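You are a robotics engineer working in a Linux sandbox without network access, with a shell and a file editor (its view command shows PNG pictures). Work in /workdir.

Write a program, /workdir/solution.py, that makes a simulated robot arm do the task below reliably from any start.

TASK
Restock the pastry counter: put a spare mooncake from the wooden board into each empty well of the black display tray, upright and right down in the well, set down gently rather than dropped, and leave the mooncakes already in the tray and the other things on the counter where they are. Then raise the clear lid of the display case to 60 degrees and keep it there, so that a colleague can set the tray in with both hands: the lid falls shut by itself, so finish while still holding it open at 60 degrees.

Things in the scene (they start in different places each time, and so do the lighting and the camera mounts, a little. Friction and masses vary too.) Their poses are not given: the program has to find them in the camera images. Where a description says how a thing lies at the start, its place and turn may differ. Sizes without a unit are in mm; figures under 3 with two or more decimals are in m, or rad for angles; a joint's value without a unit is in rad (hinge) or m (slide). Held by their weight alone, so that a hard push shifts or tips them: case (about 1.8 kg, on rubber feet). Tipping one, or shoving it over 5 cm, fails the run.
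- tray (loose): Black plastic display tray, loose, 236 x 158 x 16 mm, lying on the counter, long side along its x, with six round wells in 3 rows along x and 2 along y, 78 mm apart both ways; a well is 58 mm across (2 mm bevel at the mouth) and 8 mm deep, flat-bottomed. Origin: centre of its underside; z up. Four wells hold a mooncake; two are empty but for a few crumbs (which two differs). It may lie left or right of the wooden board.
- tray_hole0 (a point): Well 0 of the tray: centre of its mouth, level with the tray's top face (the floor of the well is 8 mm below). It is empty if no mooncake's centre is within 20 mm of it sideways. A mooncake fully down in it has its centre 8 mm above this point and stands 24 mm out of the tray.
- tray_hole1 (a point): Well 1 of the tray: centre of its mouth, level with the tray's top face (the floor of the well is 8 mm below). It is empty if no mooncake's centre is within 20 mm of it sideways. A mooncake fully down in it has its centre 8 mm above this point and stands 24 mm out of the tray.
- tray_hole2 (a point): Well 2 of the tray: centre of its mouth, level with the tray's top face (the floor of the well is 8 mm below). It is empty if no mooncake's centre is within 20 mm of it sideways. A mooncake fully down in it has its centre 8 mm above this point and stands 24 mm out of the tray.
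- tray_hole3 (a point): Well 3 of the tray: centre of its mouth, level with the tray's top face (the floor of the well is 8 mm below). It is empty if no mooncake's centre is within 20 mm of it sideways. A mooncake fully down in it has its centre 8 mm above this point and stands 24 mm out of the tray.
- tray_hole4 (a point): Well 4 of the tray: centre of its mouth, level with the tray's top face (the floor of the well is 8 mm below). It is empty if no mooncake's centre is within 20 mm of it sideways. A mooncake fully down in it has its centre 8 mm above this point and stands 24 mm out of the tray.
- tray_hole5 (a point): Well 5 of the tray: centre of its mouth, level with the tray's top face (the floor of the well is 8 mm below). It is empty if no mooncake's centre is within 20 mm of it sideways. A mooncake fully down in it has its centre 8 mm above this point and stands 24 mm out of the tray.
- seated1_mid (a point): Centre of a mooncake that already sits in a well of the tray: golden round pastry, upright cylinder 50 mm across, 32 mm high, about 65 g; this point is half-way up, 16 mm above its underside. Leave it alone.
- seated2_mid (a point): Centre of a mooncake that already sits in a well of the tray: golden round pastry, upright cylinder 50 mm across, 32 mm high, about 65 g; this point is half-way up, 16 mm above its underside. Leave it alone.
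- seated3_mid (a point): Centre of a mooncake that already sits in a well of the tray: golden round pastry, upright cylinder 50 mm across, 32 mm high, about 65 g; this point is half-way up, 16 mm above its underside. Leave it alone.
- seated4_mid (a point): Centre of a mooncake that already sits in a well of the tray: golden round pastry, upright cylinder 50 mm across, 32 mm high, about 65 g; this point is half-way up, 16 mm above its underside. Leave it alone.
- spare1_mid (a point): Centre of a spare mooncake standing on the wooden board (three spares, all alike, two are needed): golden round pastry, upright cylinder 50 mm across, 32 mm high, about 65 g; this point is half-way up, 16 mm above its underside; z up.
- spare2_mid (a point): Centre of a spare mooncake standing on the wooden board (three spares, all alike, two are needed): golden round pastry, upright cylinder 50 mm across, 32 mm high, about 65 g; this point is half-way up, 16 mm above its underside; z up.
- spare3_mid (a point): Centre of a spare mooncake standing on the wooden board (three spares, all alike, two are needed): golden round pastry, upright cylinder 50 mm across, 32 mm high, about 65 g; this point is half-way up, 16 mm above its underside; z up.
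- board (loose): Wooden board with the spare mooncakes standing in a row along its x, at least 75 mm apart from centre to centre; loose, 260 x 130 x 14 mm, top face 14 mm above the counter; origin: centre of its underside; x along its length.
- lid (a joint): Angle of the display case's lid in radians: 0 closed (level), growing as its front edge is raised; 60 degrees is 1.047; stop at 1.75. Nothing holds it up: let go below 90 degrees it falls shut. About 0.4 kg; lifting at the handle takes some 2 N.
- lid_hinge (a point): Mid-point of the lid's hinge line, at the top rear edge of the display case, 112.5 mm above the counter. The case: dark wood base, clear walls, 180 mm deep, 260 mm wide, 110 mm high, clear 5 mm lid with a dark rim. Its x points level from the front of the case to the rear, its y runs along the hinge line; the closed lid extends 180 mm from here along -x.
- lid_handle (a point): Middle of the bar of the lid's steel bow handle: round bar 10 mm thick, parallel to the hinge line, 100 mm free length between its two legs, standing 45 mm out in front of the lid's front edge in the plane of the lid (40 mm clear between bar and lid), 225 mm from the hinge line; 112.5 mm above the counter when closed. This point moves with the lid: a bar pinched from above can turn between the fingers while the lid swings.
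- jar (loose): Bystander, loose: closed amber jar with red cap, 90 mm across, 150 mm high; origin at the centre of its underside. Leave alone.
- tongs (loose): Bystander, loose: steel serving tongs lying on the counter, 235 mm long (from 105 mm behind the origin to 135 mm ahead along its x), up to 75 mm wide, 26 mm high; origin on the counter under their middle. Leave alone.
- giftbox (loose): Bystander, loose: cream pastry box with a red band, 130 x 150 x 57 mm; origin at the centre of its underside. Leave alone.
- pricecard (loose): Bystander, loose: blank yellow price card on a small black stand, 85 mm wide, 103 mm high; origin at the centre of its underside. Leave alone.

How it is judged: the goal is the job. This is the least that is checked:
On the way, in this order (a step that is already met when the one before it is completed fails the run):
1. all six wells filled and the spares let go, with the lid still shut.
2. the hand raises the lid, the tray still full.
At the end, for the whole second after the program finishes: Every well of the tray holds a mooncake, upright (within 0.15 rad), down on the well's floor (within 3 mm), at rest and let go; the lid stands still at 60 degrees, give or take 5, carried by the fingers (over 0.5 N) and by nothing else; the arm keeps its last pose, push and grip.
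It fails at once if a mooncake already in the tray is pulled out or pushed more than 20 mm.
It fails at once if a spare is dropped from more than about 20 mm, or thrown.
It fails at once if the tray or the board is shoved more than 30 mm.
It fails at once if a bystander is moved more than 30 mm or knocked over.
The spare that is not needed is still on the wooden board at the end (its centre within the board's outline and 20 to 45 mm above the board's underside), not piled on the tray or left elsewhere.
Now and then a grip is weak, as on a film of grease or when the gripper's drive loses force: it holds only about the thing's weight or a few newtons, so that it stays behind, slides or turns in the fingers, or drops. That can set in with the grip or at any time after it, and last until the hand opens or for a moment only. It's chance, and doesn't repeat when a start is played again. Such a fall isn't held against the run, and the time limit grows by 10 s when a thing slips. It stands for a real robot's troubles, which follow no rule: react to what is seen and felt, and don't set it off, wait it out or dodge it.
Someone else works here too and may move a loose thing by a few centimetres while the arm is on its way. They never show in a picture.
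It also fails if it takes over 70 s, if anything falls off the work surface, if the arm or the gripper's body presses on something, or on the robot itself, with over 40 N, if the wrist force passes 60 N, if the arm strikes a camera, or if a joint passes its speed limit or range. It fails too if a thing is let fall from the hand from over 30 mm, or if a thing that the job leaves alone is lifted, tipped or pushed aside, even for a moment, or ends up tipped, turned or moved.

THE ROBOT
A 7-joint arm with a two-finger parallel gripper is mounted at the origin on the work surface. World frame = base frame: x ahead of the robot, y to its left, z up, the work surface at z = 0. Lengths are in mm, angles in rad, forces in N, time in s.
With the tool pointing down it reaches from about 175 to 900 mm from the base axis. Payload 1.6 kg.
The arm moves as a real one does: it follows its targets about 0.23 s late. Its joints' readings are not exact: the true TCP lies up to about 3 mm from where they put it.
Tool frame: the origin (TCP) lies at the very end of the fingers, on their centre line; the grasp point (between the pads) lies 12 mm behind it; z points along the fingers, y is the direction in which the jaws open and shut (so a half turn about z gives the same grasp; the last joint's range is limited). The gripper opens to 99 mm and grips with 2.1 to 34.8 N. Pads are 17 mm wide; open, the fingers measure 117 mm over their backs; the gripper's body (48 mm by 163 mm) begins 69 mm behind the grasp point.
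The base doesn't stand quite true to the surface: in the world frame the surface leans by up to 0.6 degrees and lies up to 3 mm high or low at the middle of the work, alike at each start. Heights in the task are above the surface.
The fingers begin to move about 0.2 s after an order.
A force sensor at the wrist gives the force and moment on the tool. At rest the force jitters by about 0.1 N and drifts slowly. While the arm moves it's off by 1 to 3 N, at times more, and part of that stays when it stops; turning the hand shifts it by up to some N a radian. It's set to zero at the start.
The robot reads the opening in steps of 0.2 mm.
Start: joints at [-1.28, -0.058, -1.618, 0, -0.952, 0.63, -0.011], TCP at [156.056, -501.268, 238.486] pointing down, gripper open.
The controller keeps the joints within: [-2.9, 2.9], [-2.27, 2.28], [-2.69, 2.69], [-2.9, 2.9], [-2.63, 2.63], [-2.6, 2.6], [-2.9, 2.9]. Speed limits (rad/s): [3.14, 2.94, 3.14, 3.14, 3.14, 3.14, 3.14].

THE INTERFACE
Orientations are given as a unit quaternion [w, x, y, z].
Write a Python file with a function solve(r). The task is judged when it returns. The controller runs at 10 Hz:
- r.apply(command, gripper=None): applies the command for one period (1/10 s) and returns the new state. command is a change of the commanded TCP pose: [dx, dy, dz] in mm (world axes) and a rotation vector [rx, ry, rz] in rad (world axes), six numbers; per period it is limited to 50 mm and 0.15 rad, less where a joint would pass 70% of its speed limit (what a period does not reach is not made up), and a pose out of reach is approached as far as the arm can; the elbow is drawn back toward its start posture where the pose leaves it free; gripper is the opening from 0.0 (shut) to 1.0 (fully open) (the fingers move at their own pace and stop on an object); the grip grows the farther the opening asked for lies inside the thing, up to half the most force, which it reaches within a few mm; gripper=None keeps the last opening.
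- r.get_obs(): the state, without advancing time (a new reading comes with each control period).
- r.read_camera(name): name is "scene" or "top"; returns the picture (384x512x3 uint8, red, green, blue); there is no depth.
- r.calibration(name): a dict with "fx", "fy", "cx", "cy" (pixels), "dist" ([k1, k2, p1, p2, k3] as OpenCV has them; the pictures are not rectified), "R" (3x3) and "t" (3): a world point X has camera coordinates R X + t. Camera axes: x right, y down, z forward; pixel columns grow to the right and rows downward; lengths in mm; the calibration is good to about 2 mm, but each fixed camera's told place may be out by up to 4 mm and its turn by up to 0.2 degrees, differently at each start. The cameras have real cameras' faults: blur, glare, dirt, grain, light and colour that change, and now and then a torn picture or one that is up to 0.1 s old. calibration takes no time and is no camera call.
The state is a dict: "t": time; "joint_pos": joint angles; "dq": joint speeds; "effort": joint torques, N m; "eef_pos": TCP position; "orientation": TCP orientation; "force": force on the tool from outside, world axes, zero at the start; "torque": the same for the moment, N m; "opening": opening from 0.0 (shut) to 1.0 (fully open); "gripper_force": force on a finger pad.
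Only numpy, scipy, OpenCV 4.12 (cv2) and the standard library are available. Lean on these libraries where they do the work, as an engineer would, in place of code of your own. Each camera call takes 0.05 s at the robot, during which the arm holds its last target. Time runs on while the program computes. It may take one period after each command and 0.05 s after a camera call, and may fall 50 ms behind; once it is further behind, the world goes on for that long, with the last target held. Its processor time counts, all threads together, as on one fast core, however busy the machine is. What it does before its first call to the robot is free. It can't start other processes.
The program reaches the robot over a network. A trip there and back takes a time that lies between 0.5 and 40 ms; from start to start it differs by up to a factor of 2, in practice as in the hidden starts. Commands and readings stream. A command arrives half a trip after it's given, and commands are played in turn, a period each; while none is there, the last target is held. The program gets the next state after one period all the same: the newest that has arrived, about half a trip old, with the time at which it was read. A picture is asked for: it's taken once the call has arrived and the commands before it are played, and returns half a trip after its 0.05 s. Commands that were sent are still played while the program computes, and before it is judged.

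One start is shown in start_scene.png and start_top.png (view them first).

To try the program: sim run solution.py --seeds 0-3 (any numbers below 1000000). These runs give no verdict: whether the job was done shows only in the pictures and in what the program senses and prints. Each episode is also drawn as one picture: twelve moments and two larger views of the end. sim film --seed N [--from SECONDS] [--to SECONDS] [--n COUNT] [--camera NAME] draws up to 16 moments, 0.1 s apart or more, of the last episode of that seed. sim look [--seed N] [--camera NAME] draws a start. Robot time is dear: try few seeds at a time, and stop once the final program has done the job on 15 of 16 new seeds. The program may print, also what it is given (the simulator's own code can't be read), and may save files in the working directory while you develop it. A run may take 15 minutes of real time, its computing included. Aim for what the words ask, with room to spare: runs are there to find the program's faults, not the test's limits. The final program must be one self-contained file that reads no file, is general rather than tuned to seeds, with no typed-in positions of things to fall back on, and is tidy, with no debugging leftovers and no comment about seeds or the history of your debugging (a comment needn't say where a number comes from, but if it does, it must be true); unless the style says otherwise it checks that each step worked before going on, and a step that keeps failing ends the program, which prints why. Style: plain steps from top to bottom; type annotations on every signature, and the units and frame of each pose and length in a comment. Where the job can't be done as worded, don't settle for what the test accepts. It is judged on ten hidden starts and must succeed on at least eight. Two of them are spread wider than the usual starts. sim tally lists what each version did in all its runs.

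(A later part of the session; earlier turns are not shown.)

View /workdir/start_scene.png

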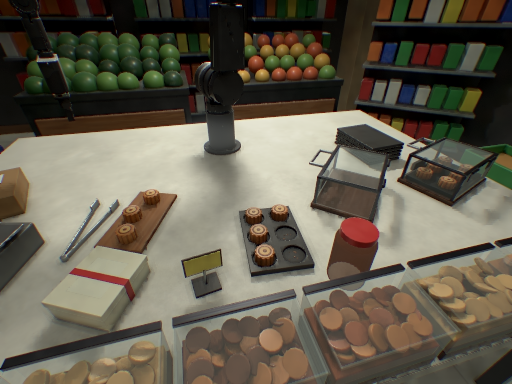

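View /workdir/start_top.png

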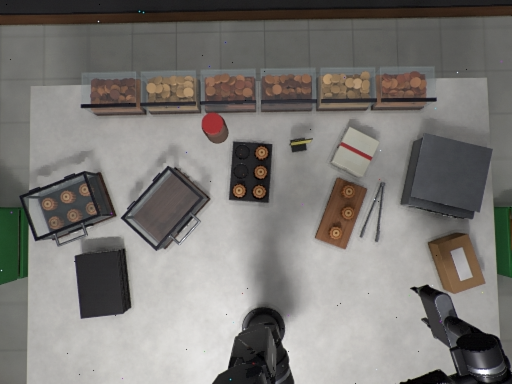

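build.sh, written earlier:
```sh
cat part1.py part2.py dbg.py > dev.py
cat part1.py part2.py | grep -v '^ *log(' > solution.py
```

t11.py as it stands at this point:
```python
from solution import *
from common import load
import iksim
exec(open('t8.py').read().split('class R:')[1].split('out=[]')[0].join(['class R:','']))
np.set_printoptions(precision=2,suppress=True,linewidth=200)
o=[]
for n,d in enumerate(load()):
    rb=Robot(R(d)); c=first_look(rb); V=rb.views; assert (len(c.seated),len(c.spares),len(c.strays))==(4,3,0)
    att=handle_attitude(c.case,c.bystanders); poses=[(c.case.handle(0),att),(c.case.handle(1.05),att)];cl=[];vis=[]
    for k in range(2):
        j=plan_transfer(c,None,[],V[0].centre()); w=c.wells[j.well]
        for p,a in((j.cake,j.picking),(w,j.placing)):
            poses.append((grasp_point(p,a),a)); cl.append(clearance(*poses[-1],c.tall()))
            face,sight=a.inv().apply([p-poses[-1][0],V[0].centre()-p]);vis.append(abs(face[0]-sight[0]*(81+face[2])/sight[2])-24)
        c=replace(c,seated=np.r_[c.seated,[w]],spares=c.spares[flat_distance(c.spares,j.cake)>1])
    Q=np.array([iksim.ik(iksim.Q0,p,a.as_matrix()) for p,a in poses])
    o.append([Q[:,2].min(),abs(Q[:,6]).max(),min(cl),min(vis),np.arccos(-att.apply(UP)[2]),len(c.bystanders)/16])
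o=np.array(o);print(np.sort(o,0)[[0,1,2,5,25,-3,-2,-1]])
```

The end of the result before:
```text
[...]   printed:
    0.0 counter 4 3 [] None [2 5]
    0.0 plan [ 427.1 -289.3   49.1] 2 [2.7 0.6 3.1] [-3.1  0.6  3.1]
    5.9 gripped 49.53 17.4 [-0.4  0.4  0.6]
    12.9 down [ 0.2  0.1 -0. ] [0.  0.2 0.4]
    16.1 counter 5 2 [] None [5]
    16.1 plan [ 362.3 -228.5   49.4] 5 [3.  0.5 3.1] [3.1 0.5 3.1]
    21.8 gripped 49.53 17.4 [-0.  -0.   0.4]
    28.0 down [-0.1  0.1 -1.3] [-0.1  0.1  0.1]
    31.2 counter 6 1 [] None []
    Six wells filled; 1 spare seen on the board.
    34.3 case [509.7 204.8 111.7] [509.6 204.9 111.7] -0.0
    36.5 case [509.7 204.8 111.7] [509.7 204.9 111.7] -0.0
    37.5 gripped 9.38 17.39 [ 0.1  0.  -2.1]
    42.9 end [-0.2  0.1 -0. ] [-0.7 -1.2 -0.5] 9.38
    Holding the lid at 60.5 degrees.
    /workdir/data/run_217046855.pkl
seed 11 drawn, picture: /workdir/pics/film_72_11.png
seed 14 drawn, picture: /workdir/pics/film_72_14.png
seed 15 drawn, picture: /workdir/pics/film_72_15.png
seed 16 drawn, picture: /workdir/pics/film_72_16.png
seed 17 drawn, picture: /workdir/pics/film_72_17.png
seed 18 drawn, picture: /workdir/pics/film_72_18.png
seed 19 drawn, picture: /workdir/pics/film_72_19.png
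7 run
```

```bash
cd /workdir; cat > inj2.py <<'E'


_F={'seat':1,'pick':1,'lid':1,'n':0}
_seat,_pick,_step=seat,pick,Robot.step
def seat(robot,job,offset,counter):
    if _F['seat']:
        _F['seat']=0; c=counter.wells.mean(0); f=lambda P:c+(P-c)@turn(.15).T+[-22,27,0]
        counter=replace(counter,wells=f(counter.wells),seated=f(counter.seated)); print('INJECT tray')
    return _seat(robot,job,offset,counter)
def pick(robot,job,counter):
    if _F['pick'] and not _F['seat']:
        _F['pick']=0; job=replace(job,cake=job.cake+[15,-20,0]); print('INJECT spare')
    return _pick(robot,job,counter)
def _inj(self,target,attitude):
    if 0<self.least_gap<10 and _F['lid']:
        _F['n']+=1
        if _F['n']==14: self.jaws=70.; print('INJECT lid')
        if _F['n']>=14: target=target-attitude.apply(UP)*min(_F['n']-13,5)*7
        if _F['n']==24: self.jaws=0.
        if self.gap()<5: _F['lid']=0
    _step(self,target,attitude)
Robot.step=_inj
E
cat dev.py inj2.py > shift.py; sed -i 's/^o=np.array(o);/o=np.array(o);print(np.argsort(o[:,0])[:3]);/' t11.py; python3 t11.py | head -1; sim run shift.py --seeds 112,113 | grep -v -E 'tilt|angle' | cut -c1-170;  python3 - <<'E'
import pickle,glob
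for f in sorted(glob.glob('/workdir/data/run_*'))[-16:]:
    S=[a for tag,t,a,v in pickle.load(open(f,'rb')) if tag=='step']
    w=[(round(a[0]['t'],1),round(a[0]['gripper_force'],1),round(a[0]['opening']*99,1)) for a in S if 0.1<a[0]['gripper_force']<14]
    print(f[-13:],round(min(a[0]['joint_pos'][2] for a in S),2),len(w),w[:2],w[-1:])
E
```

```text
[32 24 18]
seed 112: ran (64.42 s, 1.52 s of it while the program computed)
  peaks (forces smoothed over 0.04 s; joint_speed as a share of its limit): {'wrist_N': 19.49, 'joint_speed': 0.45}
  printed:
    0.0 counter 4 3 [] None [2 5]
    0.0 plan [ 564.9 -192.    46.6] 2 [3.  0.7 3.1] [-3.1  0.7 -3.1]
    3.6 hover [ 564.9 -192.    46.6] [ 564.9 -192.    46.6]
    5.5 hover [ 564.9 -192.    46.6] [ 564.9 -192.    46.6]
    6.5 gripped 49.53 17.4 [0.7 0.2 0.8]
    INJECT tray
    9.1 held [ -4.9   0.4 -11.6] [  0.    3.5 -10. ] [True, True]
    9.1 track 4 [43.7 47.8 29.3 32.4]
    Seating a mooncake: the tray has been moved.
    11.1 held [  0.    3.5 -10. ] [-0.3  3.6 -9.9] [True, True]
    11.1 track 3 [0. 0. 0.]
    12.8 held [-0.3  3.6 -9.9] [-0.4  3.6 -9.4] [True, True]
    12.8 track 4 [0.  0.  0.8 0. ]
    15.1 held [-0.4  3.6 -9.4] [-0.5  3.8 -9.1] [True, True]
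    15.1 down [ 0.1 -0.2 -0. ] [0.8 0.7 1.7]
    18.6 counter 5 2 [] None [0]
    18.6 plan [ 467.  -309.1   47.8] 0 [ 2.8  0.6 -3.1] [3.1 0.6 3.1]
    INJECT spare
    21.8 hover [ 482.  -329.1   47.8] None
    Moving a mooncake: it is no longer where it was.
    24.5 counter 5 2 [] None [0]
    24.5 plan [ 538.2 -273.9   47.1] 0 [3.1 0.6 3.1] [3.1 0.6 3.1]
    27.1 hover [ 538.2 -273.9   47.1] [ 538.2 -273.9   47. ]
    28.9 hover [ 538.2 -273.9   47.1] [ 538.2 -274.    47. ]
    29.9 gripped 49.53 17.4 [0.8 0.2 0.9]
    32.6 held [ -4.1   0.2 -11.8] [ 2.6  3.  -8.2] [True, True]
    32.6 track 5 [0.  0.  0.1 0.  0. ]
    34.2 held [ 2.6  3.  -8.2] [ 1.8  3.1 -7.9] [True, True]
    34.2 track 5 [0.  0.1 0.1 0.  0. ]
    36.4 held [ 1.8  3.1 -7.9] [ 1.5  3.1 -7.7] [True, True]
    36.4 down [-0.   0.2 -1.2] [0.9 0.  0.7]
    39.7 counter 6 1 [] None []
    Six wells filled; 1 spare seen on the board.
    44.4 case [373.1 295.3 110.2] [373.2 295.2 110.2] 0.0
    46.5 case [373.1 295.3 110.2] [373.2 295.2 110.2] -0.0
    47.6 gripped 9.38 17.4 [-2.8 -0.2  1.1]
    INJECT lid
    Raising the lid: it slipped out of the fingers.
    53.9 case [372.9 294.8 110.2] [372.8 294.8 110.2] -0.0
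    56.1 case [372.9 294.8 110.2] [372.8 294.9 110.2] -0.0
    57.2 gripped 9.38 17.4 [-2.5 -0.6  0.4]
    62.5 end [ 55.7  21.5 -63.7] [ 3.1  0.1 -9. ] 9.38
    Stopped: the lid is held, but is seen at 40.5 degrees.
    /workdir/data/run_217197886.pkl
seed 113: ran (64.09 s, 1.14 s of it while the program computed)
  peaks (forces smoothed over 0.04 s; joint_speed as a share of its limit): {'wrist_N': 19.93, 'joint_speed': 0.4}
  printed:
    0.0 counter 4 3 [] None [1 4]
    0.0 plan [468.6 -79.2  48.4] 4 [-3.1  0.6 -3.1] [2.7 0.6 3.1]
    3.8 hover [468.6 -79.2  48.4] [468.6 -79.2  48.4]
    5.6 hover [468.6 -79.2  48.4] [468.7 -79.1  48.2]
    6.6 gripped 49.53 17.4 [-1.6  0.1 -0.2]
    INJECT tray
    9.1 held [ -4.1   0.2 -11.8] [ -2.8   1.7 -11.5] [True, True]
    9.1 track 4 [31.3 47.7 38.9 22.4]
    Seating a mooncake: the tray has been moved.
    10.8 held [ -2.8   1.7 -11.5] [ -3.    1.8 -11.8] [True, True]
    10.8 track 4 [0.1 0.  0.2 0. ]
    12.6 held [ -3.    1.8 -11.8] [ -3.1   1.9 -11.6] [True, True]
    12.6 track 4 [0.1 0.  0.1 0. ]
    14.9 held [ -3.1   1.9 -11.6] [ -3.5   2.1 -11.8] [True, True]
    14.9 down [-0.1 -0.2 -0.3] [-1.   0.   0.6]
    18.4 counter 5 2 [] None [4]
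    18.4 plan [581.4  50.   47.2] 4 [-3.1  0.7 -3.1] [2.7 0.7 3.1]
    INJECT spare
    18.4 detour [176. 174. 176. 154. 132. 109.  86.  62.  42.  24.  17.  27.  47.  41.  46.]
    22.1 hover [596.4  30.   47.2] None
    Moving a mooncake: it is no longer where it was.
    24.8 counter 5 2 [] None [4]
    24.8 plan [530.3 -20.1  47.8] 4 [ 3.1  0.7 -3.1] [2.7 0.7 3.1]
    27.2 hover [530.3 -20.1  47.8] [530.3 -20.2  47.8]
    29.0 hover [530.3 -20.1  47.8] [530.4 -20.2  47.8]
    30.0 gripped 49.53 17.4 [-1.4  0.  -0.4]
    33.1 held [ -5.    0.2 -11.6] [ -4.6   2.9 -11.7] [True, True]
    33.1 track 3 [0.  0.1 0. ]
    34.8 held [ -4.6   2.9 -11.7] [ -4.5   2.6 -11.6] [True, True]
    34.8 track 3 [0.  0.1 0. ]
    37.1 held [ -4.5   2.6 -11.6] [ -4.8   2.6 -11.3] [True, True]
    37.1 down [-0.2  0.   0.2] [-1.1  0.   1. ]
    40.8 counter 6 1 [] None []
    Six wells filled; 1 spare seen on the board.
    44.4 case [421.8 271.8 112.5] [421.3 271.  112.5] -0.0
    46.5 case [421.8 271.8 112.5] [420.4 271.5 112.5] -0.01
    47.6 gripped 9.38 17.39 [-0.6 -3.6 -1.4]
    INJECT lid
    Raising the lid: it slipped out of the fingers.
    53.7 case [420.2 271.8 112.5] [420.  271.6 112.5] -0.0
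    55.8 case [420.2 271.8 112.5] [419.5 271.8 112.5] -0.0
    56.8 gripped 9.38 17.39 [-0.8 -3.  -1.6]
    62.1 end [  6.6  58.7 -63.9] [ -1.4   3.5 -10.7] 9.38
    Stopped: the lid is held, but is seen at 65.0 degrees.
    /workdir/data/run_217193989.pkl
seed 112 drawn, picture: /workdir/pics/film_74_112.png
seed 113 drawn, picture: /workdir/pics/film_74_113.png
2 run
216139690.pkl -2.63 3 [(40.4, 5.3, 34.0), (40.5, 0.9, 34.0)] [(40.6, 2.1, 34.0)]
216142412.pkl -2.59 0 [] []
216211421.pkl -2.58 27 [(6.5, 10.5, 49.7), (6.6, 9.8, 49.7)] [(42.1, 5.8, 49.5)]
216458766.pkl -2.64 1 [(7.5, 7.3, 49.7)] [(7.5, 7.3, 49.7)]
216469581.pkl -2.53 60 [(17.6, 7.3, 49.7), (17.7, 7.0, 49.7)] [(24.8, 7.0, 49.7)]
216518032.pkl -2.59 0 [] []
216529589.pkl -2.6 4 [(28.4, 5.9, 49.7), (28.5, 5.3, 49.7)] [(28.7, 5.3, 49.7)]
216955717.pkl -2.53 0 [] []
216961247.pkl -2.57 0 [] []
216972378.pkl -2.51 0 [] []
216980769.pkl -2.53 4 [(6.6, 4.4, 49.8), (6.7, 2.6, 49.8)] [(6.9, 2.6, 49.7)]
217033805.pkl -2.42 0 [] []
217046855.pkl -2.48 0 [] []
217048868.pkl -2.54 1 [(38.9, 0.6, 34.0)] [(38.9, 0.6, 34.0)]
217193989.pkl -2.53 1 [(49.2, 0.7, 18.5)] [(49.2, 0.7, 18.5)]
217197886.pkl -2.59 2 [(6.8, 7.1, 49.7), (49.2, 0.7, 18.5)] [(49.2, 0.7, 18.5)]
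```

```bash
cd /workdir; python3 - <<'E'
s=open('inj2.py').read()
s=s.replace("'seat':1,'pick':1","'seat':0,'pick':0").replace("        if self.gap()<5: _F['lid']=0\n","").replace("if _F['n']==24: self.jaws=0.","if _F['n']==24: self.jaws=0.; _F['lid']=0")
open('inj2.py','w').write(s)
E
cat dev.py inj2.py > shift.py; sim run shift.py --seeds 111 | grep -v -E 'tilt|angle|hover|held|track' | cut -c1-170; python3 - <<'E'
exec(open('t11.py').read().split('o=[]')[0])
d=load()[32]; rb=Robot(R(d)); c=first_look(rb); V=rb.views
print(c.wells[c.empty()],c.spares,c.case)
for w in c.wells[c.empty()]:
  for t in(.5,.62,.74):
    k,a=best_lean(w,t,63,c,V[0].centre());p=grasp_point(w,a);print(w,t,round(k,2),a.apply(UP),wrist_room(p,a),iksim.ik(iksim.Q0,p,a.as_matrix()))
E
sh build.sh; cat solution.py
```

```text
seed 111: ran (56.2 s, 0.72 s of it while the program computed)
  peaks (forces smoothed over 0.04 s; joint_speed as a share of its limit): {'wrist_N': 6.47, 'joint_speed': 0.41}
  printed:
    0.0 counter 4 3 [] None [0 3]
    0.0 plan [ 545.1 -181.6   48.2] 3 [ 3.   0.7 -3.1] [3.1 0.7 3.1]
    6.1 gripped 49.53 17.4 [-0.   0.4  0.9]
    12.6 down [ 0.3  0.2 -0.4] [-0.2  0.2  2.3]
    16.2 counter 5 2 [] None [5]
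    16.2 plan [ 503.2 -266.    48.3] 5 [ 2.7  0.7 -3.1] [-2.5  0.7 -3.1]
    21.6 gripped 49.53 17.4 [-0.2  0.1  0.8]
    28.9 down [-0.4 -0.1 -0.1] [0.2 0.6 2.2]
    32.9 counter 6 1 [] None []
    Six wells filled; 1 spare seen on the board.
    36.2 case [374.7 232.9 113.1] [374.7 232.9 113.1] -0.0
    38.3 case [374.7 232.9 113.1] [374.7 232.8 113.1] 0.0
    39.3 gripped 9.38 17.39 [-0.1 -0.3  0.5]
    INJECT lid
    Raising the lid: it slipped out of the fingers.
    45.8 case [374.7 232.9 113.1] [374.5 233.1 113.1] -0.0
    47.9 case [374.7 232.9 113.1] [374.5 233.  113.1] 0.0
    49.0 gripped 9.38 17.39 [ 0.7  0.1 -1.2]
    54.3 end [ 0.  -0.1  0.1] [-0.8 -1.6 -0.9] 9.38
    Holding the lid at 60.0 degrees.
    /workdir/data/run_217279637.pkl
seed 111 drawn, picture: /workdir/pics/film_75_111.png
1 run
[[478.63 -48.47  39.28]
 [547.79  37.47  39.28]] [[ 538.17 -273.89   47.08]
 [ 564.88 -191.99   46.61]
 [ 467.04 -309.12   47.84]] Case(centre=array([498.72, 344.76, 110.15]), yaw=np.float64(0.3760377048632414))
[478.63 -48.47  39.28] 0.5 0.86 [ 0.48  0.05 -0.88] 368.27243731604597 [-0.27 -0.37 -2.4   0.28 -0.7  -0.03 -0.55]
[478.63 -48.47  39.28] 0.62 0.04 [ 0.58 -0.03 -0.81] 330.52338309423357 [-0.19 -0.47 -2.51  0.18 -0.66 -0.17 -0.27]
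[478.63 -48.47  39.28] 0.74 0.69 [ 0.62  0.26 -0.74] 334.0991479511364 [-0.62 -0.38 -2.55  0.95 -0.6   0.19 -1.65]
[547.79  37.47  39.28] 0.5 2.53 [ 0.48  0.02 -0.88] 428.9744994022164 [ 0.07 -0.17 -2.25 -0.03 -0.59 -0.02  0.06]
[547.79  37.47  39.28] 0.62 0.01 [ 0.58  0.02 -0.81] 395.11301006133215 [ 0.08 -0.23 -2.35 -0.07 -0.52 -0.12  0.1 ]
[547.79  37.47  39.28] 0.74 0.0 [ 0.67  0.02 -0.74] 363.01594018684233 [ 0.1  -0.3  -2.48 -0.18 -0.37 -0.15  0.22]
"""Restock the mooncake tray, then raise the display case's lid and hold it at 60 degrees.

Lengths are in mm, angles in rad, forces in N and times in s. Points are in the world frame
(= the robot's base frame) unless a comment names another frame. A mooncake's position is the
centre of its top face, which carries a bullseye that both cameras can see.
"""
import itertools
from dataclasses import dataclass, replace
from typing import Any, Callable, Optional

import cv2
import numpy as np
from scipy.ndimage import map_coordinates
from scipy.optimize import least_squares, minimize
from scipy.spatial.transform import Rotation

Array = np.ndarray
UP = np.array([0.0, 0.0, 1.0])

# Sizes of the things, mm.
CAKE_RADIUS = 25.0
CAKE_HEIGHT = 32.0
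CAKE_COUNT = 7
SEATED_TOP = 40.0  # top of a mooncake in a well, above the counter
SPARE_TOP = 46.0  # top of a mooncake on the board, above the counter
TRAY_TOP = 16.0  # above the counter
TRAY_HALF = np.array([118.0, 79.0])  # tray frame
WELL_PITCH, WELL_DEPTH = 78.0, 8.0
WELLS = np.array([[x, y, 0.0] for x in (-78, 0, 78) for y in (-39, 39)])  # tray frame
LID_HEIGHT = 112.5  # shut lid, hinge and handle, above the counter
LID_HALF = np.array([90.0, 130.0])  # lid frame: origin mid-lid, x toward the hinge
RIM_WIDTH = 10.0  # the lid's dark rim
HANDLE_RADIUS = 225.0  # from the hinge line
HANDLE_HALF = 55.0  # from the middle of the bar to a leg's axis
JAR_RADIUS, JAR_HEIGHT = 45.0, 150.0
CARD_RADIUS, CARD_HEIGHT = 43.0, 103.0
# Brightness of a mooncake's top face at 0, 2, 4 ... mm from its centre.
BULLSEYE = np.array([55, 62, 85, 109, 124, 124, 107, 84, 76, 88, 93, 84, 65])
BULLSEYE_RADIUS = 18.0
BULLSEYE_MATCH = 0.62  # least correlation that counts as a sighting
LID_GOAL = np.radians(60.0)

# The robot, mm.
FULL_OPENING = 99.0
PAD_HALF = 8.5  # tool x
BODY_START = 81.0  # from the TCP back to the gripper's body
BODY_HALF = (24.0, 82.0)  # tool x, tool y
TOOL_LENGTH = 298.0  # from the TCP back to the last wrist bend
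COLUMN = np.array([0.0, 0.0, 160.0])  # world; a point in the arm's column, under the shoulder
WRIST_ROOM = 332.0  # a wrist nearer than this to that point folds the elbow close to its stop
PERIOD = 0.1  # s
DESCENT_SPEED = 55.0  # mm/s, wherever the fingers may meet something

# How a mooncake is handled, mm.
PICK_OPENING, GRIP_OPENING, RELEASE_OPENING = 72.0, 22.0, 63.0
GRASP_DEPTH = 12.0  # TCP below the mooncake's top
LOWEST_FINGERTIP = 19.0  # world z; clears the tray and the board
GRASP_LEAD = 6.0  # times the sine of the tilt: TCP beyond its axis, which centres the pads on it
CARRY_TOP = 96.0  # its top above the counter: its underside clears the gift box

# How the handle is held, mm.
BAR_OPENING = 34.0
BAR_DEPTH = 15.0  # bar behind the TCP
BAR_STANDOFF = 45.0  # TCP short of the bar before the last approach

# The part of the counter that is searched: in front of the base and within easy reach, mm.
SEARCH_CENTRE = np.array([480.0, 0.0, 0.0])
SEARCH_HALF = (360.0, 720.0)
SEARCH_REACH = 810.0
MASK_STEP = 2.0  # per pixel of the mask of golden things


class StepFailed(Exception):
    """A step did not work; the message says why."""


# ---------------------------------------------------------------- cameras

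@dataclass
class View:
    """A calibrated camera and its latest picture."""
    matrix: Array  # intrinsics, pixels
    dist: Array
    rot: Array  # world -> camera
    shift: Array  # world -> camera, mm
    image: Array  # float RGB

    def centre(self) -> Array:
        """Position of the lens (mm, world)."""
        return -self.rot.T @ self.shift

    def project(self, points: Array) -> Array:
        """Pixels (column, row) of points (mm, world)."""
        return cv2.projectPoints(points.reshape(-1, 3), cv2.Rodrigues(self.rot)[0], self.shift,
                                 self.matrix, self.dist)[0][:, 0]

    def slide(self, point: Array, height: float) -> Array:
        """The point at z = height on the line of sight through point (mm, world)."""
        ray = point - self.centre()
        return point + ray * (height - point[2]) / ray[2]

    def flatten(self, centre: Array, half: tuple[float, float], step: float) -> Array:
        """The picture drawn on the level plane through centre (mm, world).

        It spans +-half mm at step mm a pixel; columns run along world x, rows along world y.
        """
        nx, ny = (round(h / step) for h in half)
        corner = centre - step * np.array([nx, ny, 0.0])
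        to_camera = np.c_[step * self.rot[:, :2], self.rot @ corner + self.shift]
        maps = cv2.initUndistortRectifyMap(self.matrix, self.dist, np.linalg.inv(to_camera),
                                           np.eye(3), (2 * nx + 1, 2 * ny + 1), cv2.CV_32FC1)
        return cv2.remap(self.image, *maps, cv2.INTER_CUBIC, borderMode=cv2.BORDER_REPLICATE)

    def nudged(self, change: Array) -> "View":
        """This view with the lens moved by change[:3] (mm) and turned by change[3:] (rad, world)."""
        rot = self.rot @ cv2.Rodrigues(change[3:])[0]
        return replace(self, rot=rot, shift=-rot @ (self.centre() + change[:3]))


def grey(image: Array) -> Array:
    return cv2.cvtColor(image, cv2.COLOR_RGB2GRAY)


def log_light(image: Array) -> Array:
    """Log of the brightness, kept from blowing up the grain in the dark."""
    return np.log(image.clip(0, None) + 10.0)


def turn(yaw: float) -> Array:
    """Rotation matrix about the vertical."""
    return cv2.Rodrigues(yaw * UP)[0]


def flat_distance(a: Array, b: Array) -> Array:
    """Level distance between points (mm, world)."""
    return np.linalg.norm((a - b)[..., :2], axis=-1)


# ---------------------------------------------------------------- mooncakes

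def bullseye_map(view: View, centre: Array, half: tuple[float, float], step: float) -> Array:
    """Correlation with the bullseye, laid out as View.flatten lays out the picture.

    Only the fine detail of the log brightness is compared, so shadows and glare matter little.
    """
    pad = round(10.0 / step)
    n = round(BULLSEYE_RADIUS / step) + pad

    def detail(image: Array) -> Array:
        light = log_light(image).astype(np.float32)
        return (light - cv2.GaussianBlur(light, (0, 0), 3.5 / step))[pad:-pad, pad:-pad]

    radius = step * np.hypot(*np.mgrid[-n:n + 1, -n:n + 1])
    pattern = np.interp(radius, 2.0 * np.arange(len(BULLSEYE)), BULLSEYE)
    flat = grey(view.flatten(centre, (half[0] + n * step, half[1] + n * step), step))
    inner = (radius <= BULLSEYE_RADIUS)[pad:-pad, pad:-pad].astype(np.float32)
    score = cv2.matchTemplate(detail(flat), detail(pattern), cv2.TM_CCOEFF_NORMED, mask=inner)
    return np.where(np.abs(score) <= 1.0, score, 0.0).astype(np.float32)


def sight_cake(view: View, guess: Array, within: int) -> Optional[Array]:
    """The bullseye within some mm of guess, on the level plane through guess (mm, world)."""
    score = bullseye_map(view, guess, (within + 1, within + 1), 1.0)
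    _, best, _, (col, row) = cv2.minMaxLoc(score[1:-1, 1:-1])
    if best < BULLSEYE_MATCH:
        return None
    offset = []
    for before, at, after in (score[row + 1, col:col + 3], score[row:row + 3, col + 1]):
        offset.append(np.clip(0.5 * (before - after) / min(before - 2 * at + after, -1e-6), -1, 1))
    return guess + [col - within + offset[0], row - within + offset[1], 0.0]


def looks_golden(top: View, point: Array) -> bool:
    """Whether the picture has a pastry's colour around point (mm, world)."""
    red, green, blue = top.flatten(point, (20, 20), 4.0).mean(axis=(0, 1))
    return red > green > blue and red > 1.1 * blue


def scan_cakes(top: View) -> Array:
    """Every mooncake that shows its face to the top camera, taken as seated (mm, world)."""
    step, centre = 2.0, SEARCH_CENTRE + SEATED_TOP * UP
    score = bullseye_map(top, centre, SEARCH_HALF, step)
    cakes = []
    while True:
        _, best, _, pixel = cv2.minMaxLoc(score)
        if best < BULLSEYE_MATCH + 0.06 or len(cakes) == CAKE_COUNT:
            return np.reshape(cakes, (-1, 3))
        cv2.circle(score, pixel, round(CAKE_RADIUS / step), 0.0, -1)
        guess = centre + np.r_[step * np.array(pixel) - SEARCH_HALF, 0.0]
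        if looks_golden(top, guess) and np.hypot(*guess[:2]) < SEARCH_REACH:
            cake = sight_cake(top, guess, 3)
            if cake is not None:
                cakes.append(cake)


def locate_cake(views: list[View], guess: Array, within: int) -> Optional[Array]:
    """A mooncake near guess, by crossing the lines of sight (mm, world).

    If only one camera sees it, the height of guess is kept.
    """
    rows, values = [0.05 * UP[None]], [0.05 * guess[2:]]
    for view in views:
        seen = sight_cake(view, guess, within)
        if seen is not None:
            ray = seen - view.centre()
            across = np.eye(3) - np.outer(ray, ray) / (ray @ ray)
            rows.append(across)
            values.append(across @ seen)
    if len(rows) == 1:
        return None
    return np.linalg.lstsq(np.vstack(rows), np.concatenate(values), rcond=None)[0]


def register_cameras(views: list[View], cakes: Array, tops: Array) -> tuple[list[View], Array]:
    """Correct both cameras' poses so that they agree on the mooncakes, and find the counter.

    cakes are as scan_cakes gives them; tops are their heights above the counter (mm).
    Returns the views and the counter plane: z at SEARCH_CENTRE (mm), slope along x, along y.
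    """
    top, scene = views
    points = np.array([top.slide(cake, height) for cake, height in zip(cakes, tops)])
    sights = [sight_cake(scene, point, 22) for point in points]
    both = np.array([sight is not None for sight in sights])
    if both.sum() < 3:
        raise StepFailed("the scene camera sees too few of the mooncakes")
    points, tops = points[both], tops[both]
    pixels = [top.project(points), scene.project(np.array([s for s in sights if s is not None]))]
    # Expected size of each error: two camera poses (mm, rad), then the counter plane.
    spread = np.r_[np.tile([2.0] * 3 + [0.0016] * 3, 2), 2.0, 0.006, 0.006]

    def misfit(x: Array) -> Array:
        errors = x[:15] * spread
        moved = points + np.c_[x[15:].reshape(-1, 2), np.zeros(len(points))]
        moved[:, 2] = tops + counter_height(errors[12:], moved)
        off = [view.nudged(errors[6 * i:6 * i + 6]).project(moved) - pixels[i]
               for i, view in enumerate(views)]
        return np.r_[np.ravel(off) / 0.15, x[:15]]

    start = least_squares(misfit, np.zeros(15 + 2 * len(points)), max_nfev=4).x
    errors = least_squares(misfit, start, loss="huber", f_scale=2.0, max_nfev=4).x[:15] * spread
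    return [top.nudged(errors[:6]), scene.nudged(errors[6:12])], errors[12:]


def counter_height(plane: Array, points: Array) -> Array:
    """World z of the counter under points (mm, world)."""
    return plane[0] + (points - SEARCH_CENTRE)[..., :2] @ plane[1:]


# ---------------------------------------------------------------- tray and case

def outline(half: Array, spacing: float) -> tuple[Array, Array]:
    """Points (mm) and outward normals along a level rectangle, in its own frame."""
    points, normals = [], []
    for axis, sign in itertools.product((0, 1), (-1.0, 1.0)):
        normal, along = sign * np.eye(3)[axis], np.eye(3)[1 - axis]
        length = half[1 - axis] - spacing
        for s in np.linspace(-length, length, round(2 * length / spacing)):
            points.append(half[axis] * normal + s * along)
            normals.append(normal)
    return np.array(points), np.array(normals)


def brightness(view: View, centre: Array, half: float) -> Callable[[Array], Array]:
    """A look-up of log brightness at points (mm, world) on the level plane around centre."""
    step = 2.0
    flat = log_light(cv2.GaussianBlur(grey(view.flatten(centre, (half, half), step)), (0, 0), 0.7))
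    return lambda points: map_coordinates(
        flat, ((points - centre)[:, 1::-1].T + half) / step, order=1, mode="nearest")


def fit_pose(model: Array, seen: Array) -> tuple[Array, float]:
    """Shift (mm) and yaw that best lay the points model onto the points seen (mm, world)."""
    a, b = ((p - p.mean(axis=0))[:, :2] @ [1, 1j] for p in (model, seen))
    yaw = float(np.angle(np.vdot(a, b)))
    return seen.mean(axis=0) - turn(yaw) @ model.mean(axis=0), yaw


def find_wells(top: View, cakes: Array) -> Optional[Array]:
    """Where the tops of six seated mooncakes would be (mm, world).

    Of the grids that three or more mooncakes sit on, the tray is the one with a dark outline.
    """
    rim, normals = outline(TRAY_HALF, 12.0)
    shade = brightness(top, SEARCH_CENTRE + TRAY_TOP * UP, SEARCH_HALF[1])
    best, found = 0.0, None
    for a, b in itertools.combinations(cakes, 2):
        if abs(flat_distance(a, b) - WELL_PITCH) > 7.0:
            continue
        heading = np.arctan2(*(b - a)[1::-1])
< truncated lines 326-802 >
...room(tcp, attitude)) / 8.0,
                           (30.0 - clearance(tcp, attitude, tall)) / 5.0]).clip(0.0, None)
    return float(shortfalls @ shortfalls)


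def best_lean(cake: Array, tilt: float, opening: float, counter: Counter, lens: Array) -> tuple[float, Rotation]:
    """Cost and tool orientation of the best grasp at cake (mm, world) with a given tilt.

    The hand leans so that the top camera's lens (mm, world) sees past it to the bullseye.
    """
    options = []
    for heading in bearing(cake) / 2 + np.linspace(-0.75, 0.75, 11):
        attitude = lean(heading, tilt)
        face, sight = attitude.inv().apply([cake - grasp_point(cake, attitude), lens - cake])  # tool frame
        in_view = abs(face[0] - sight[0] * (BODY_START + face[2]) / sight[2]) - BODY_HALF[0]
        options.append((crowding(cake, attitude, opening, counter) + (max(26.0 - in_view, 0.0) / 8.0) ** 2
                        + 3.0 * (heading - 0.7 * bearing(cake)) ** 2, attitude))
    return min(options, key=lambda option: option[0])


@dataclass
class Transfer:
    """A move of one mooncake. The hand tilts alike at both ends, so an upright one stays upright."""
    cake: Array  # mm, world
    upright: bool
    well: Optional[int]  # index into Counter.wells; None puts it back on the board
    picking: Rotation  # tool orientation, world
    placing: Rotation  # tool orientation, world


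def plan_toppled(counter: Counter, home: Array) -> Transfer:
    """Take a toppled mooncake from straight above, along or across its axis, to home (mm, world)."""
    cake, axis = counter.toppled

    def roomiest(point: Array, headings: Array) -> Rotation:
        near = (headings - bearing(point) + np.pi / 2) % np.pi - np.pi / 2 + bearing(point)
        return min((lean(heading, 0.0) for heading in near),
                   key=lambda attitude: crowding(point, attitude, PICK_OPENING, counter))

    return Transfer(cake, False, None, roomiest(cake, axis + np.array([np.pi / 2, 0.0])),
                    roomiest(home, bearing(home) + np.array([0.0, 0.5, -0.5, 1.0, -1.0])))


def plan_transfer(counter: Counter, home: Array, failed: list[Array], lens: Array) -> Transfer:
    """The easiest next move of a mooncake; fallen ones go before spares.

    One that may stand askew, or is not needed, goes back to home (mm, world) on the board.
    A spare at one of the failed places (mm, world) is passed over if another will do as well.
    """
    if counter.toppled is not None:
        return plan_toppled(counter, home)
    sources = counter.strays[:1] if len(counter.strays) else counter.spares
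    if not len(sources):
        raise StepFailed("no spare mooncake is to be seen")
    goals = {well: counter.wells[well] for well in counter.empty()}
    level = abs(sources[0, 2] - counter_height(counter.plane, sources[0]) - CAKE_HEIGHT) < 1.5
    if len(counter.strays) and not (level and goals):
        goals = {None: home}
    options = []
    for tilt in (0.5, 0.62, 0.74):
        picks = [(cake, *best_lean(cake, tilt, PICK_OPENING, counter, lens)) for cake in sources]
        places = [(well, *best_lean(goal, tilt, RELEASE_OPENING, counter, lens))
                  for well, goal in goals.items()]
        for (cake, pick_cost, picking), (well, place_cost, placing) in itertools.product(picks, places):
            trouble = sum(flat_distance(cake, spot) < 10.0 for spot in failed)
            options.append((pick_cost + place_cost + flat_distance(cake, goals[well]) / 400.0 + trouble ** 3,
                            Transfer(cake, True, well, picking, placing)))
    return min(options, key=lambda option: option[0])[1]


# ---------------------------------------------------------------- steps

def travel(robot: Robot, goal: Array, attitude: Rotation, tall: Array, speed: float = 300.0) -> None:
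    """Move to a pose (mm, world): straight if that is clear, or else over the tall things."""
    start, first = robot.target, robot.attitude
    spin = (attitude * first.inv()).as_rotvec()
    room = [clearance(start + u * (goal - start), Rotation.from_rotvec(u * spin) * first, tall)
            for u in np.linspace(0.0, 1.0, 15)]
    if min(room) < min(20.0, room[0] - 3.0, room[-1] - 3.0):
        height = JAR_HEIGHT + 50.0
        robot.glide(np.r_[start[:2], max(start[2], height)], speed=speed)
        robot.glide(np.r_[goal[:2], max(goal[2], height)], attitude, speed)
    robot.move(goal, attitude, speed)


def stand_back(robot: Robot, tall: Array) -> None:
    """Lift the empty hand and draw it toward the base, out of the top camera's way."""
    here = robot.target
    robot.glide(np.r_[here[:2], max(here[2], CARRY_TOP)])
    side = np.clip(bearing(here), -0.7, 0.3)
    travel(robot, turn(side) @ [300.0, 0.0, 215.0], lean(side / 2, 0.35), tall, 350.0)


def first_look(robot: Robot) -> Counter:
    """Register the cameras on the mooncakes and find everything."""
    for _ in range(3):
        try:
            views = robot.look()
            cakes = scan_cakes(views[0])
            wells = find_wells(views[0], cakes)
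            if wells is None:
                raise StepFailed("the tray is not to be seen")
            seated = flat_distance(cakes[:, None], wells).min(axis=1) < 20.0
            views, plane = register_cameras(views, cakes, np.where(seated, SEATED_TOP, SPARE_TOP))
            counter = read_counter(views, plane, None)
            robot.views = views
            return counter
        except StepFailed as why:
            print(f"First look: {why}.")
            robot.wait(5)
    raise StepFailed("the counter cannot be made out")


def pick(robot: Robot, job: Transfer, counter: Counter) -> Array:
    """Grip the mooncake and lift it; returns its offset from the TCP (mm, tool frame)."""
    grasp = grasp_point(job.cake, job.picking)
    rise = max(CARRY_TOP - job.cake[2], 25.0) * UP
    robot.jaws = PICK_OPENING
    travel(robot, grasp + rise, job.picking, counter.tall())
    check_unmoved(robot, job)
    robot.move(grasp, speed=DESCENT_SPEED, limit=7.0)
    check_unmoved(robot, job)
    narrowest = 2 * CAKE_RADIUS if job.upright else CAKE_HEIGHT
    robot.grip(GRIP_OPENING, narrowest - 3.0, 2 * CAKE_RADIUS + 10.0)
    offset = job.picking.inv().apply(job.cake - robot.position())
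    robot.glide(grasp + rise, speed=90.0)
    return offset


def check_unmoved(robot: Robot, job: Transfer) -> None:
    """Fail if the mooncake is seen beside the place where it was, rather than in it."""
    if job.upright:
        views = robot.look()
        if locate_cake(views, job.cake, 3) is None and locate_cake(views, job.cake, 40) is not None:
            raise StepFailed("it is no longer where it was")


def see_held(robot: Robot, offset: Array) -> Array:
    """Look at the held mooncake; returns its corrected offset from the TCP (mm, tool frame)."""
    views = robot.look()
    guess = robot.position() + robot.orientation().apply(offset)
    seen = sight_cake(views[0], guess, 16)
    cake = locate_cake(views, guess, 12) if seen is None else measure_cake(views, seen, 18.0, 10.0)
    return offset if cake is None else robot.orientation().inv().apply(cake - robot.position())


def seat(robot: Robot, job: Transfer, offset: Array, counter: Counter) -> None:
    """Carry the mooncake to its well, steer it in by sight, and let go once it is on the floor."""
    attitude = job.placing
    for _ in range(3):
        well = counter.wells[job.well]
        try:
            travel(robot, well + (CARRY_TOP - SEATED_TOP) * UP - attitude.apply(offset), attitude,
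                   counter.tall(), 220.0)
            offset = see_held(robot, offset)
            moved = track_tray(robot.views, counter, robot.position() + attitude.apply(offset))
            if moved is None:
                robot.move(well + (WELL_DEPTH + 7.0) * UP - attitude.apply(offset),
                           speed=DESCENT_SPEED, limit=7.0)
                offset = see_held(robot, offset)
                moved = track_tray(robot.views, counter, robot.position() + attitude.apply(offset))
            if moved is not None:
                counter = moved
                raise StepFailed("the tray has been moved")
            miss = well - (robot.position() + attitude.apply(offset))
            robot.glide(robot.target + miss + (WELL_DEPTH + 3.0) * UP)
            robot.glide(robot.target - WELL_DEPTH * UP, speed=20.0, limit=7.0)
            robot.touch_down(well[2] - attitude.apply(offset)[2] - 2.0, 6.0)
            offset = see_held(robot, offset)
            miss = well - (robot.position() + attitude.apply(offset))
            if np.hypot(*miss[:2]) > 5.5 or abs(miss[2]) > 2.5:
                raise StepFailed("it is not down in the well")
            return robot.set_jaws(RELEASE_OPENING)
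        except StepFailed as why:
            if not robot.holding():
                raise
            print(f"Seating a mooncake: {why}.")
            robot.glide(np.r_[robot.target[:2], max(robot.target[2], CARRY_TOP - GRASP_DEPTH)], speed=90.0)
    raise StepFailed("it does not go into its well")


def put_back(robot: Robot, attitude: Rotation, offset: Array, home: Array, counter: Counter) -> None:
    """Set the held mooncake down at home (mm, world) on the board, where it can right itself."""
    resting = home - attitude.apply(offset)
    travel(robot, resting + (CARRY_TOP - SPARE_TOP) * UP, attitude, counter.tall(), 220.0)
    robot.move(resting + 16.0 * UP, speed=DESCENT_SPEED, limit=7.0)
    robot.touch_down(resting[2] - 8.0, 12.0)
    robot.set_jaws(PICK_OPENING)


def transfer(robot: Robot, job: Transfer, home: Array, counter: Counter) -> None:
    """Pick a mooncake and seat it; if it has no well, or will not go in, take it home (mm, world)."""
    offset = pick(robot, job, counter)
    if job.well is None:
        return put_back(robot, job.placing, offset, home, counter)
    try:
        seat(robot, job, offset, counter)
    except StepFailed:
        if robot.holding():
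            put_back(robot, job.picking, see_held(robot, offset), home, counter)
        raise


def fill_tray(robot: Robot, counter: Counter) -> Counter:
    """Move mooncakes until a look shows all six wells filled and no mooncake astray."""
    home = counter.cakes()[-1]  # where the last spare was taken from, mm, world
    failed: list[Array] = []
    for moves in itertools.count():
        fallen = len(counter.strays) or counter.toppled is not None
        if not len(counter.empty()) and not fallen:
            return counter
        if moves == 8:
            raise StepFailed("the tray could not be filled")
        job = plan_transfer(counter, home, failed, robot.views[0].centre())
        if not fallen:
            home = job.cake
        try:
            transfer(robot, job, home, counter)
        except StepFailed as why:
            if robot.holding():
                raise
            print(f"Moving a mooncake: {why}.")
            failed.append(job.cake)
        stand_back(robot, counter.tall())
        counter = look_again(robot, counter)


def look_again(robot: Robot, before: Counter) -> Counter:
    """Read the counter afresh, with more pictures if some are of no use."""
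    for _ in range(2):
        try:
            return read_counter(robot.look(), before.plane, before)
        except StepFailed:
            robot.wait(3)
    return read_counter(robot.look(), before.plane, before)


def handle_attitude(case: Case, bystanders: Array) -> Rotation:
    """Tool orientation (world) for the handle: leaning toward the hinge, one finger under the bar.

    The lower finger then carries the lid even if the grip is weak.
    """
    aside = np.sin(case.yaw - bearing(case.handle(0.0)))
    quarter = Rotation.from_rotvec(np.copysign(np.pi / 2, aside + 0.3) * UP)  # spares the last joint
    for tilt in np.arange(0.75, 0.2, -0.05):
        attitude = lean(case.yaw, tilt) * quarter
        poses = [case.handle(0.0) + attitude.apply(depth * UP) for depth in (BAR_DEPTH, -BAR_STANDOFF)]
        if all(wrist_room(tcp, attitude) > WRIST_ROOM - 10.0
               and clearance(tcp, attitude, bystanders) > 15.0 for tcp in poses):
            break
    return attitude


def reach_handle(robot: Robot, counter: Counter) -> None:
    """Slide the fingers over the handle's bar, looking before and after."""
    case = counter.case
    attitude = handle_attitude(case, counter.bystanders)
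    fingers = attitude.apply(UP)  # along the fingers, world
    robot.jaws = BAR_OPENING
    travel(robot, case.handle(0.0) - BAR_STANDOFF * fingers, attitude, counter.tall())
    check_case(robot, counter)
    robot.move(case.handle(0.0) + BAR_DEPTH * fingers, speed=DESCENT_SPEED, limit=7.0)
    check_case(robot, counter)


def check_case(robot: Robot, counter: Counter) -> None:
    """Make sure that the case still stands where it stood."""
    now = find_case(robot.look(), counter.plane, counter.case)
    if flat_distance(now.top(), counter.case.top()).max() > 7.0:
        raise StepFailed("the case has been moved")


def swing_lid(robot: Robot, case: Case) -> None:
    """Grip the bar and carry it along its arc, giving way to forces across the arc."""
    rest = robot.force()
    robot.grip(0.0, 7.0, 14.0)
    hold = robot.target - case.handle(0.0)  # from the bar to the TCP, mm, world
    for u in np.r_[np.linspace(0.0, 1.0, 40), np.ones(8)]:
        angle = LID_GOAL * u * u * (3.0 - 2.0 * u)
        across = Rotation.from_euler("ZY", [case.yaw, angle]).as_matrix()[:, :2]  # along lid and bar
        strain = (robot.force() - rest) @ across
        hold = hold + across @ np.clip(0.06 * (strain - strain.clip(-2.0, 2.0)), -1.0, 1.0)
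        robot.step(case.handle(angle) + hold, robot.attitude)
    robot.wait(5)


def open_case(robot: Robot, counter: Counter) -> float:
    """Raise the lid and keep hold of it; returns its angle as the cameras see it."""
    for _ in range(4):
        try:
            reach_handle(robot, counter)
            swing_lid(robot, counter.case)
            angle = lid_angle(robot.look(), counter.case)
            robot.wait(1)
            return angle
        except StepFailed as why:
            print(f"Raising the lid: {why}.")
        robot.move(robot.target - robot.attitude.apply((BAR_DEPTH + BAR_STANDOFF) * UP))
        counter = replace(counter, case=find_case(robot.look(), counter.plane, counter.case))
    raise StepFailed("the lid could not be raised")


def solve(r: Any) -> None:
    robot = Robot(r)
    try:
        counter = first_look(robot)
        counter = fill_tray(robot, counter)
        print(f"Six wells filled; {len(counter.spares)} spare seen on the board.")
        angle = open_case(robot, counter)
        if abs(angle - LID_GOAL) > np.radians(4.0):
            raise StepFailed(f"the lid is held, but is seen at {np.degrees(angle):.1f} degrees")
        print(f"Holding the lid at {np.degrees(angle):.1f} degrees.")
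    except StepFailed as why:
        print(f"Stopped: {why}.")
```

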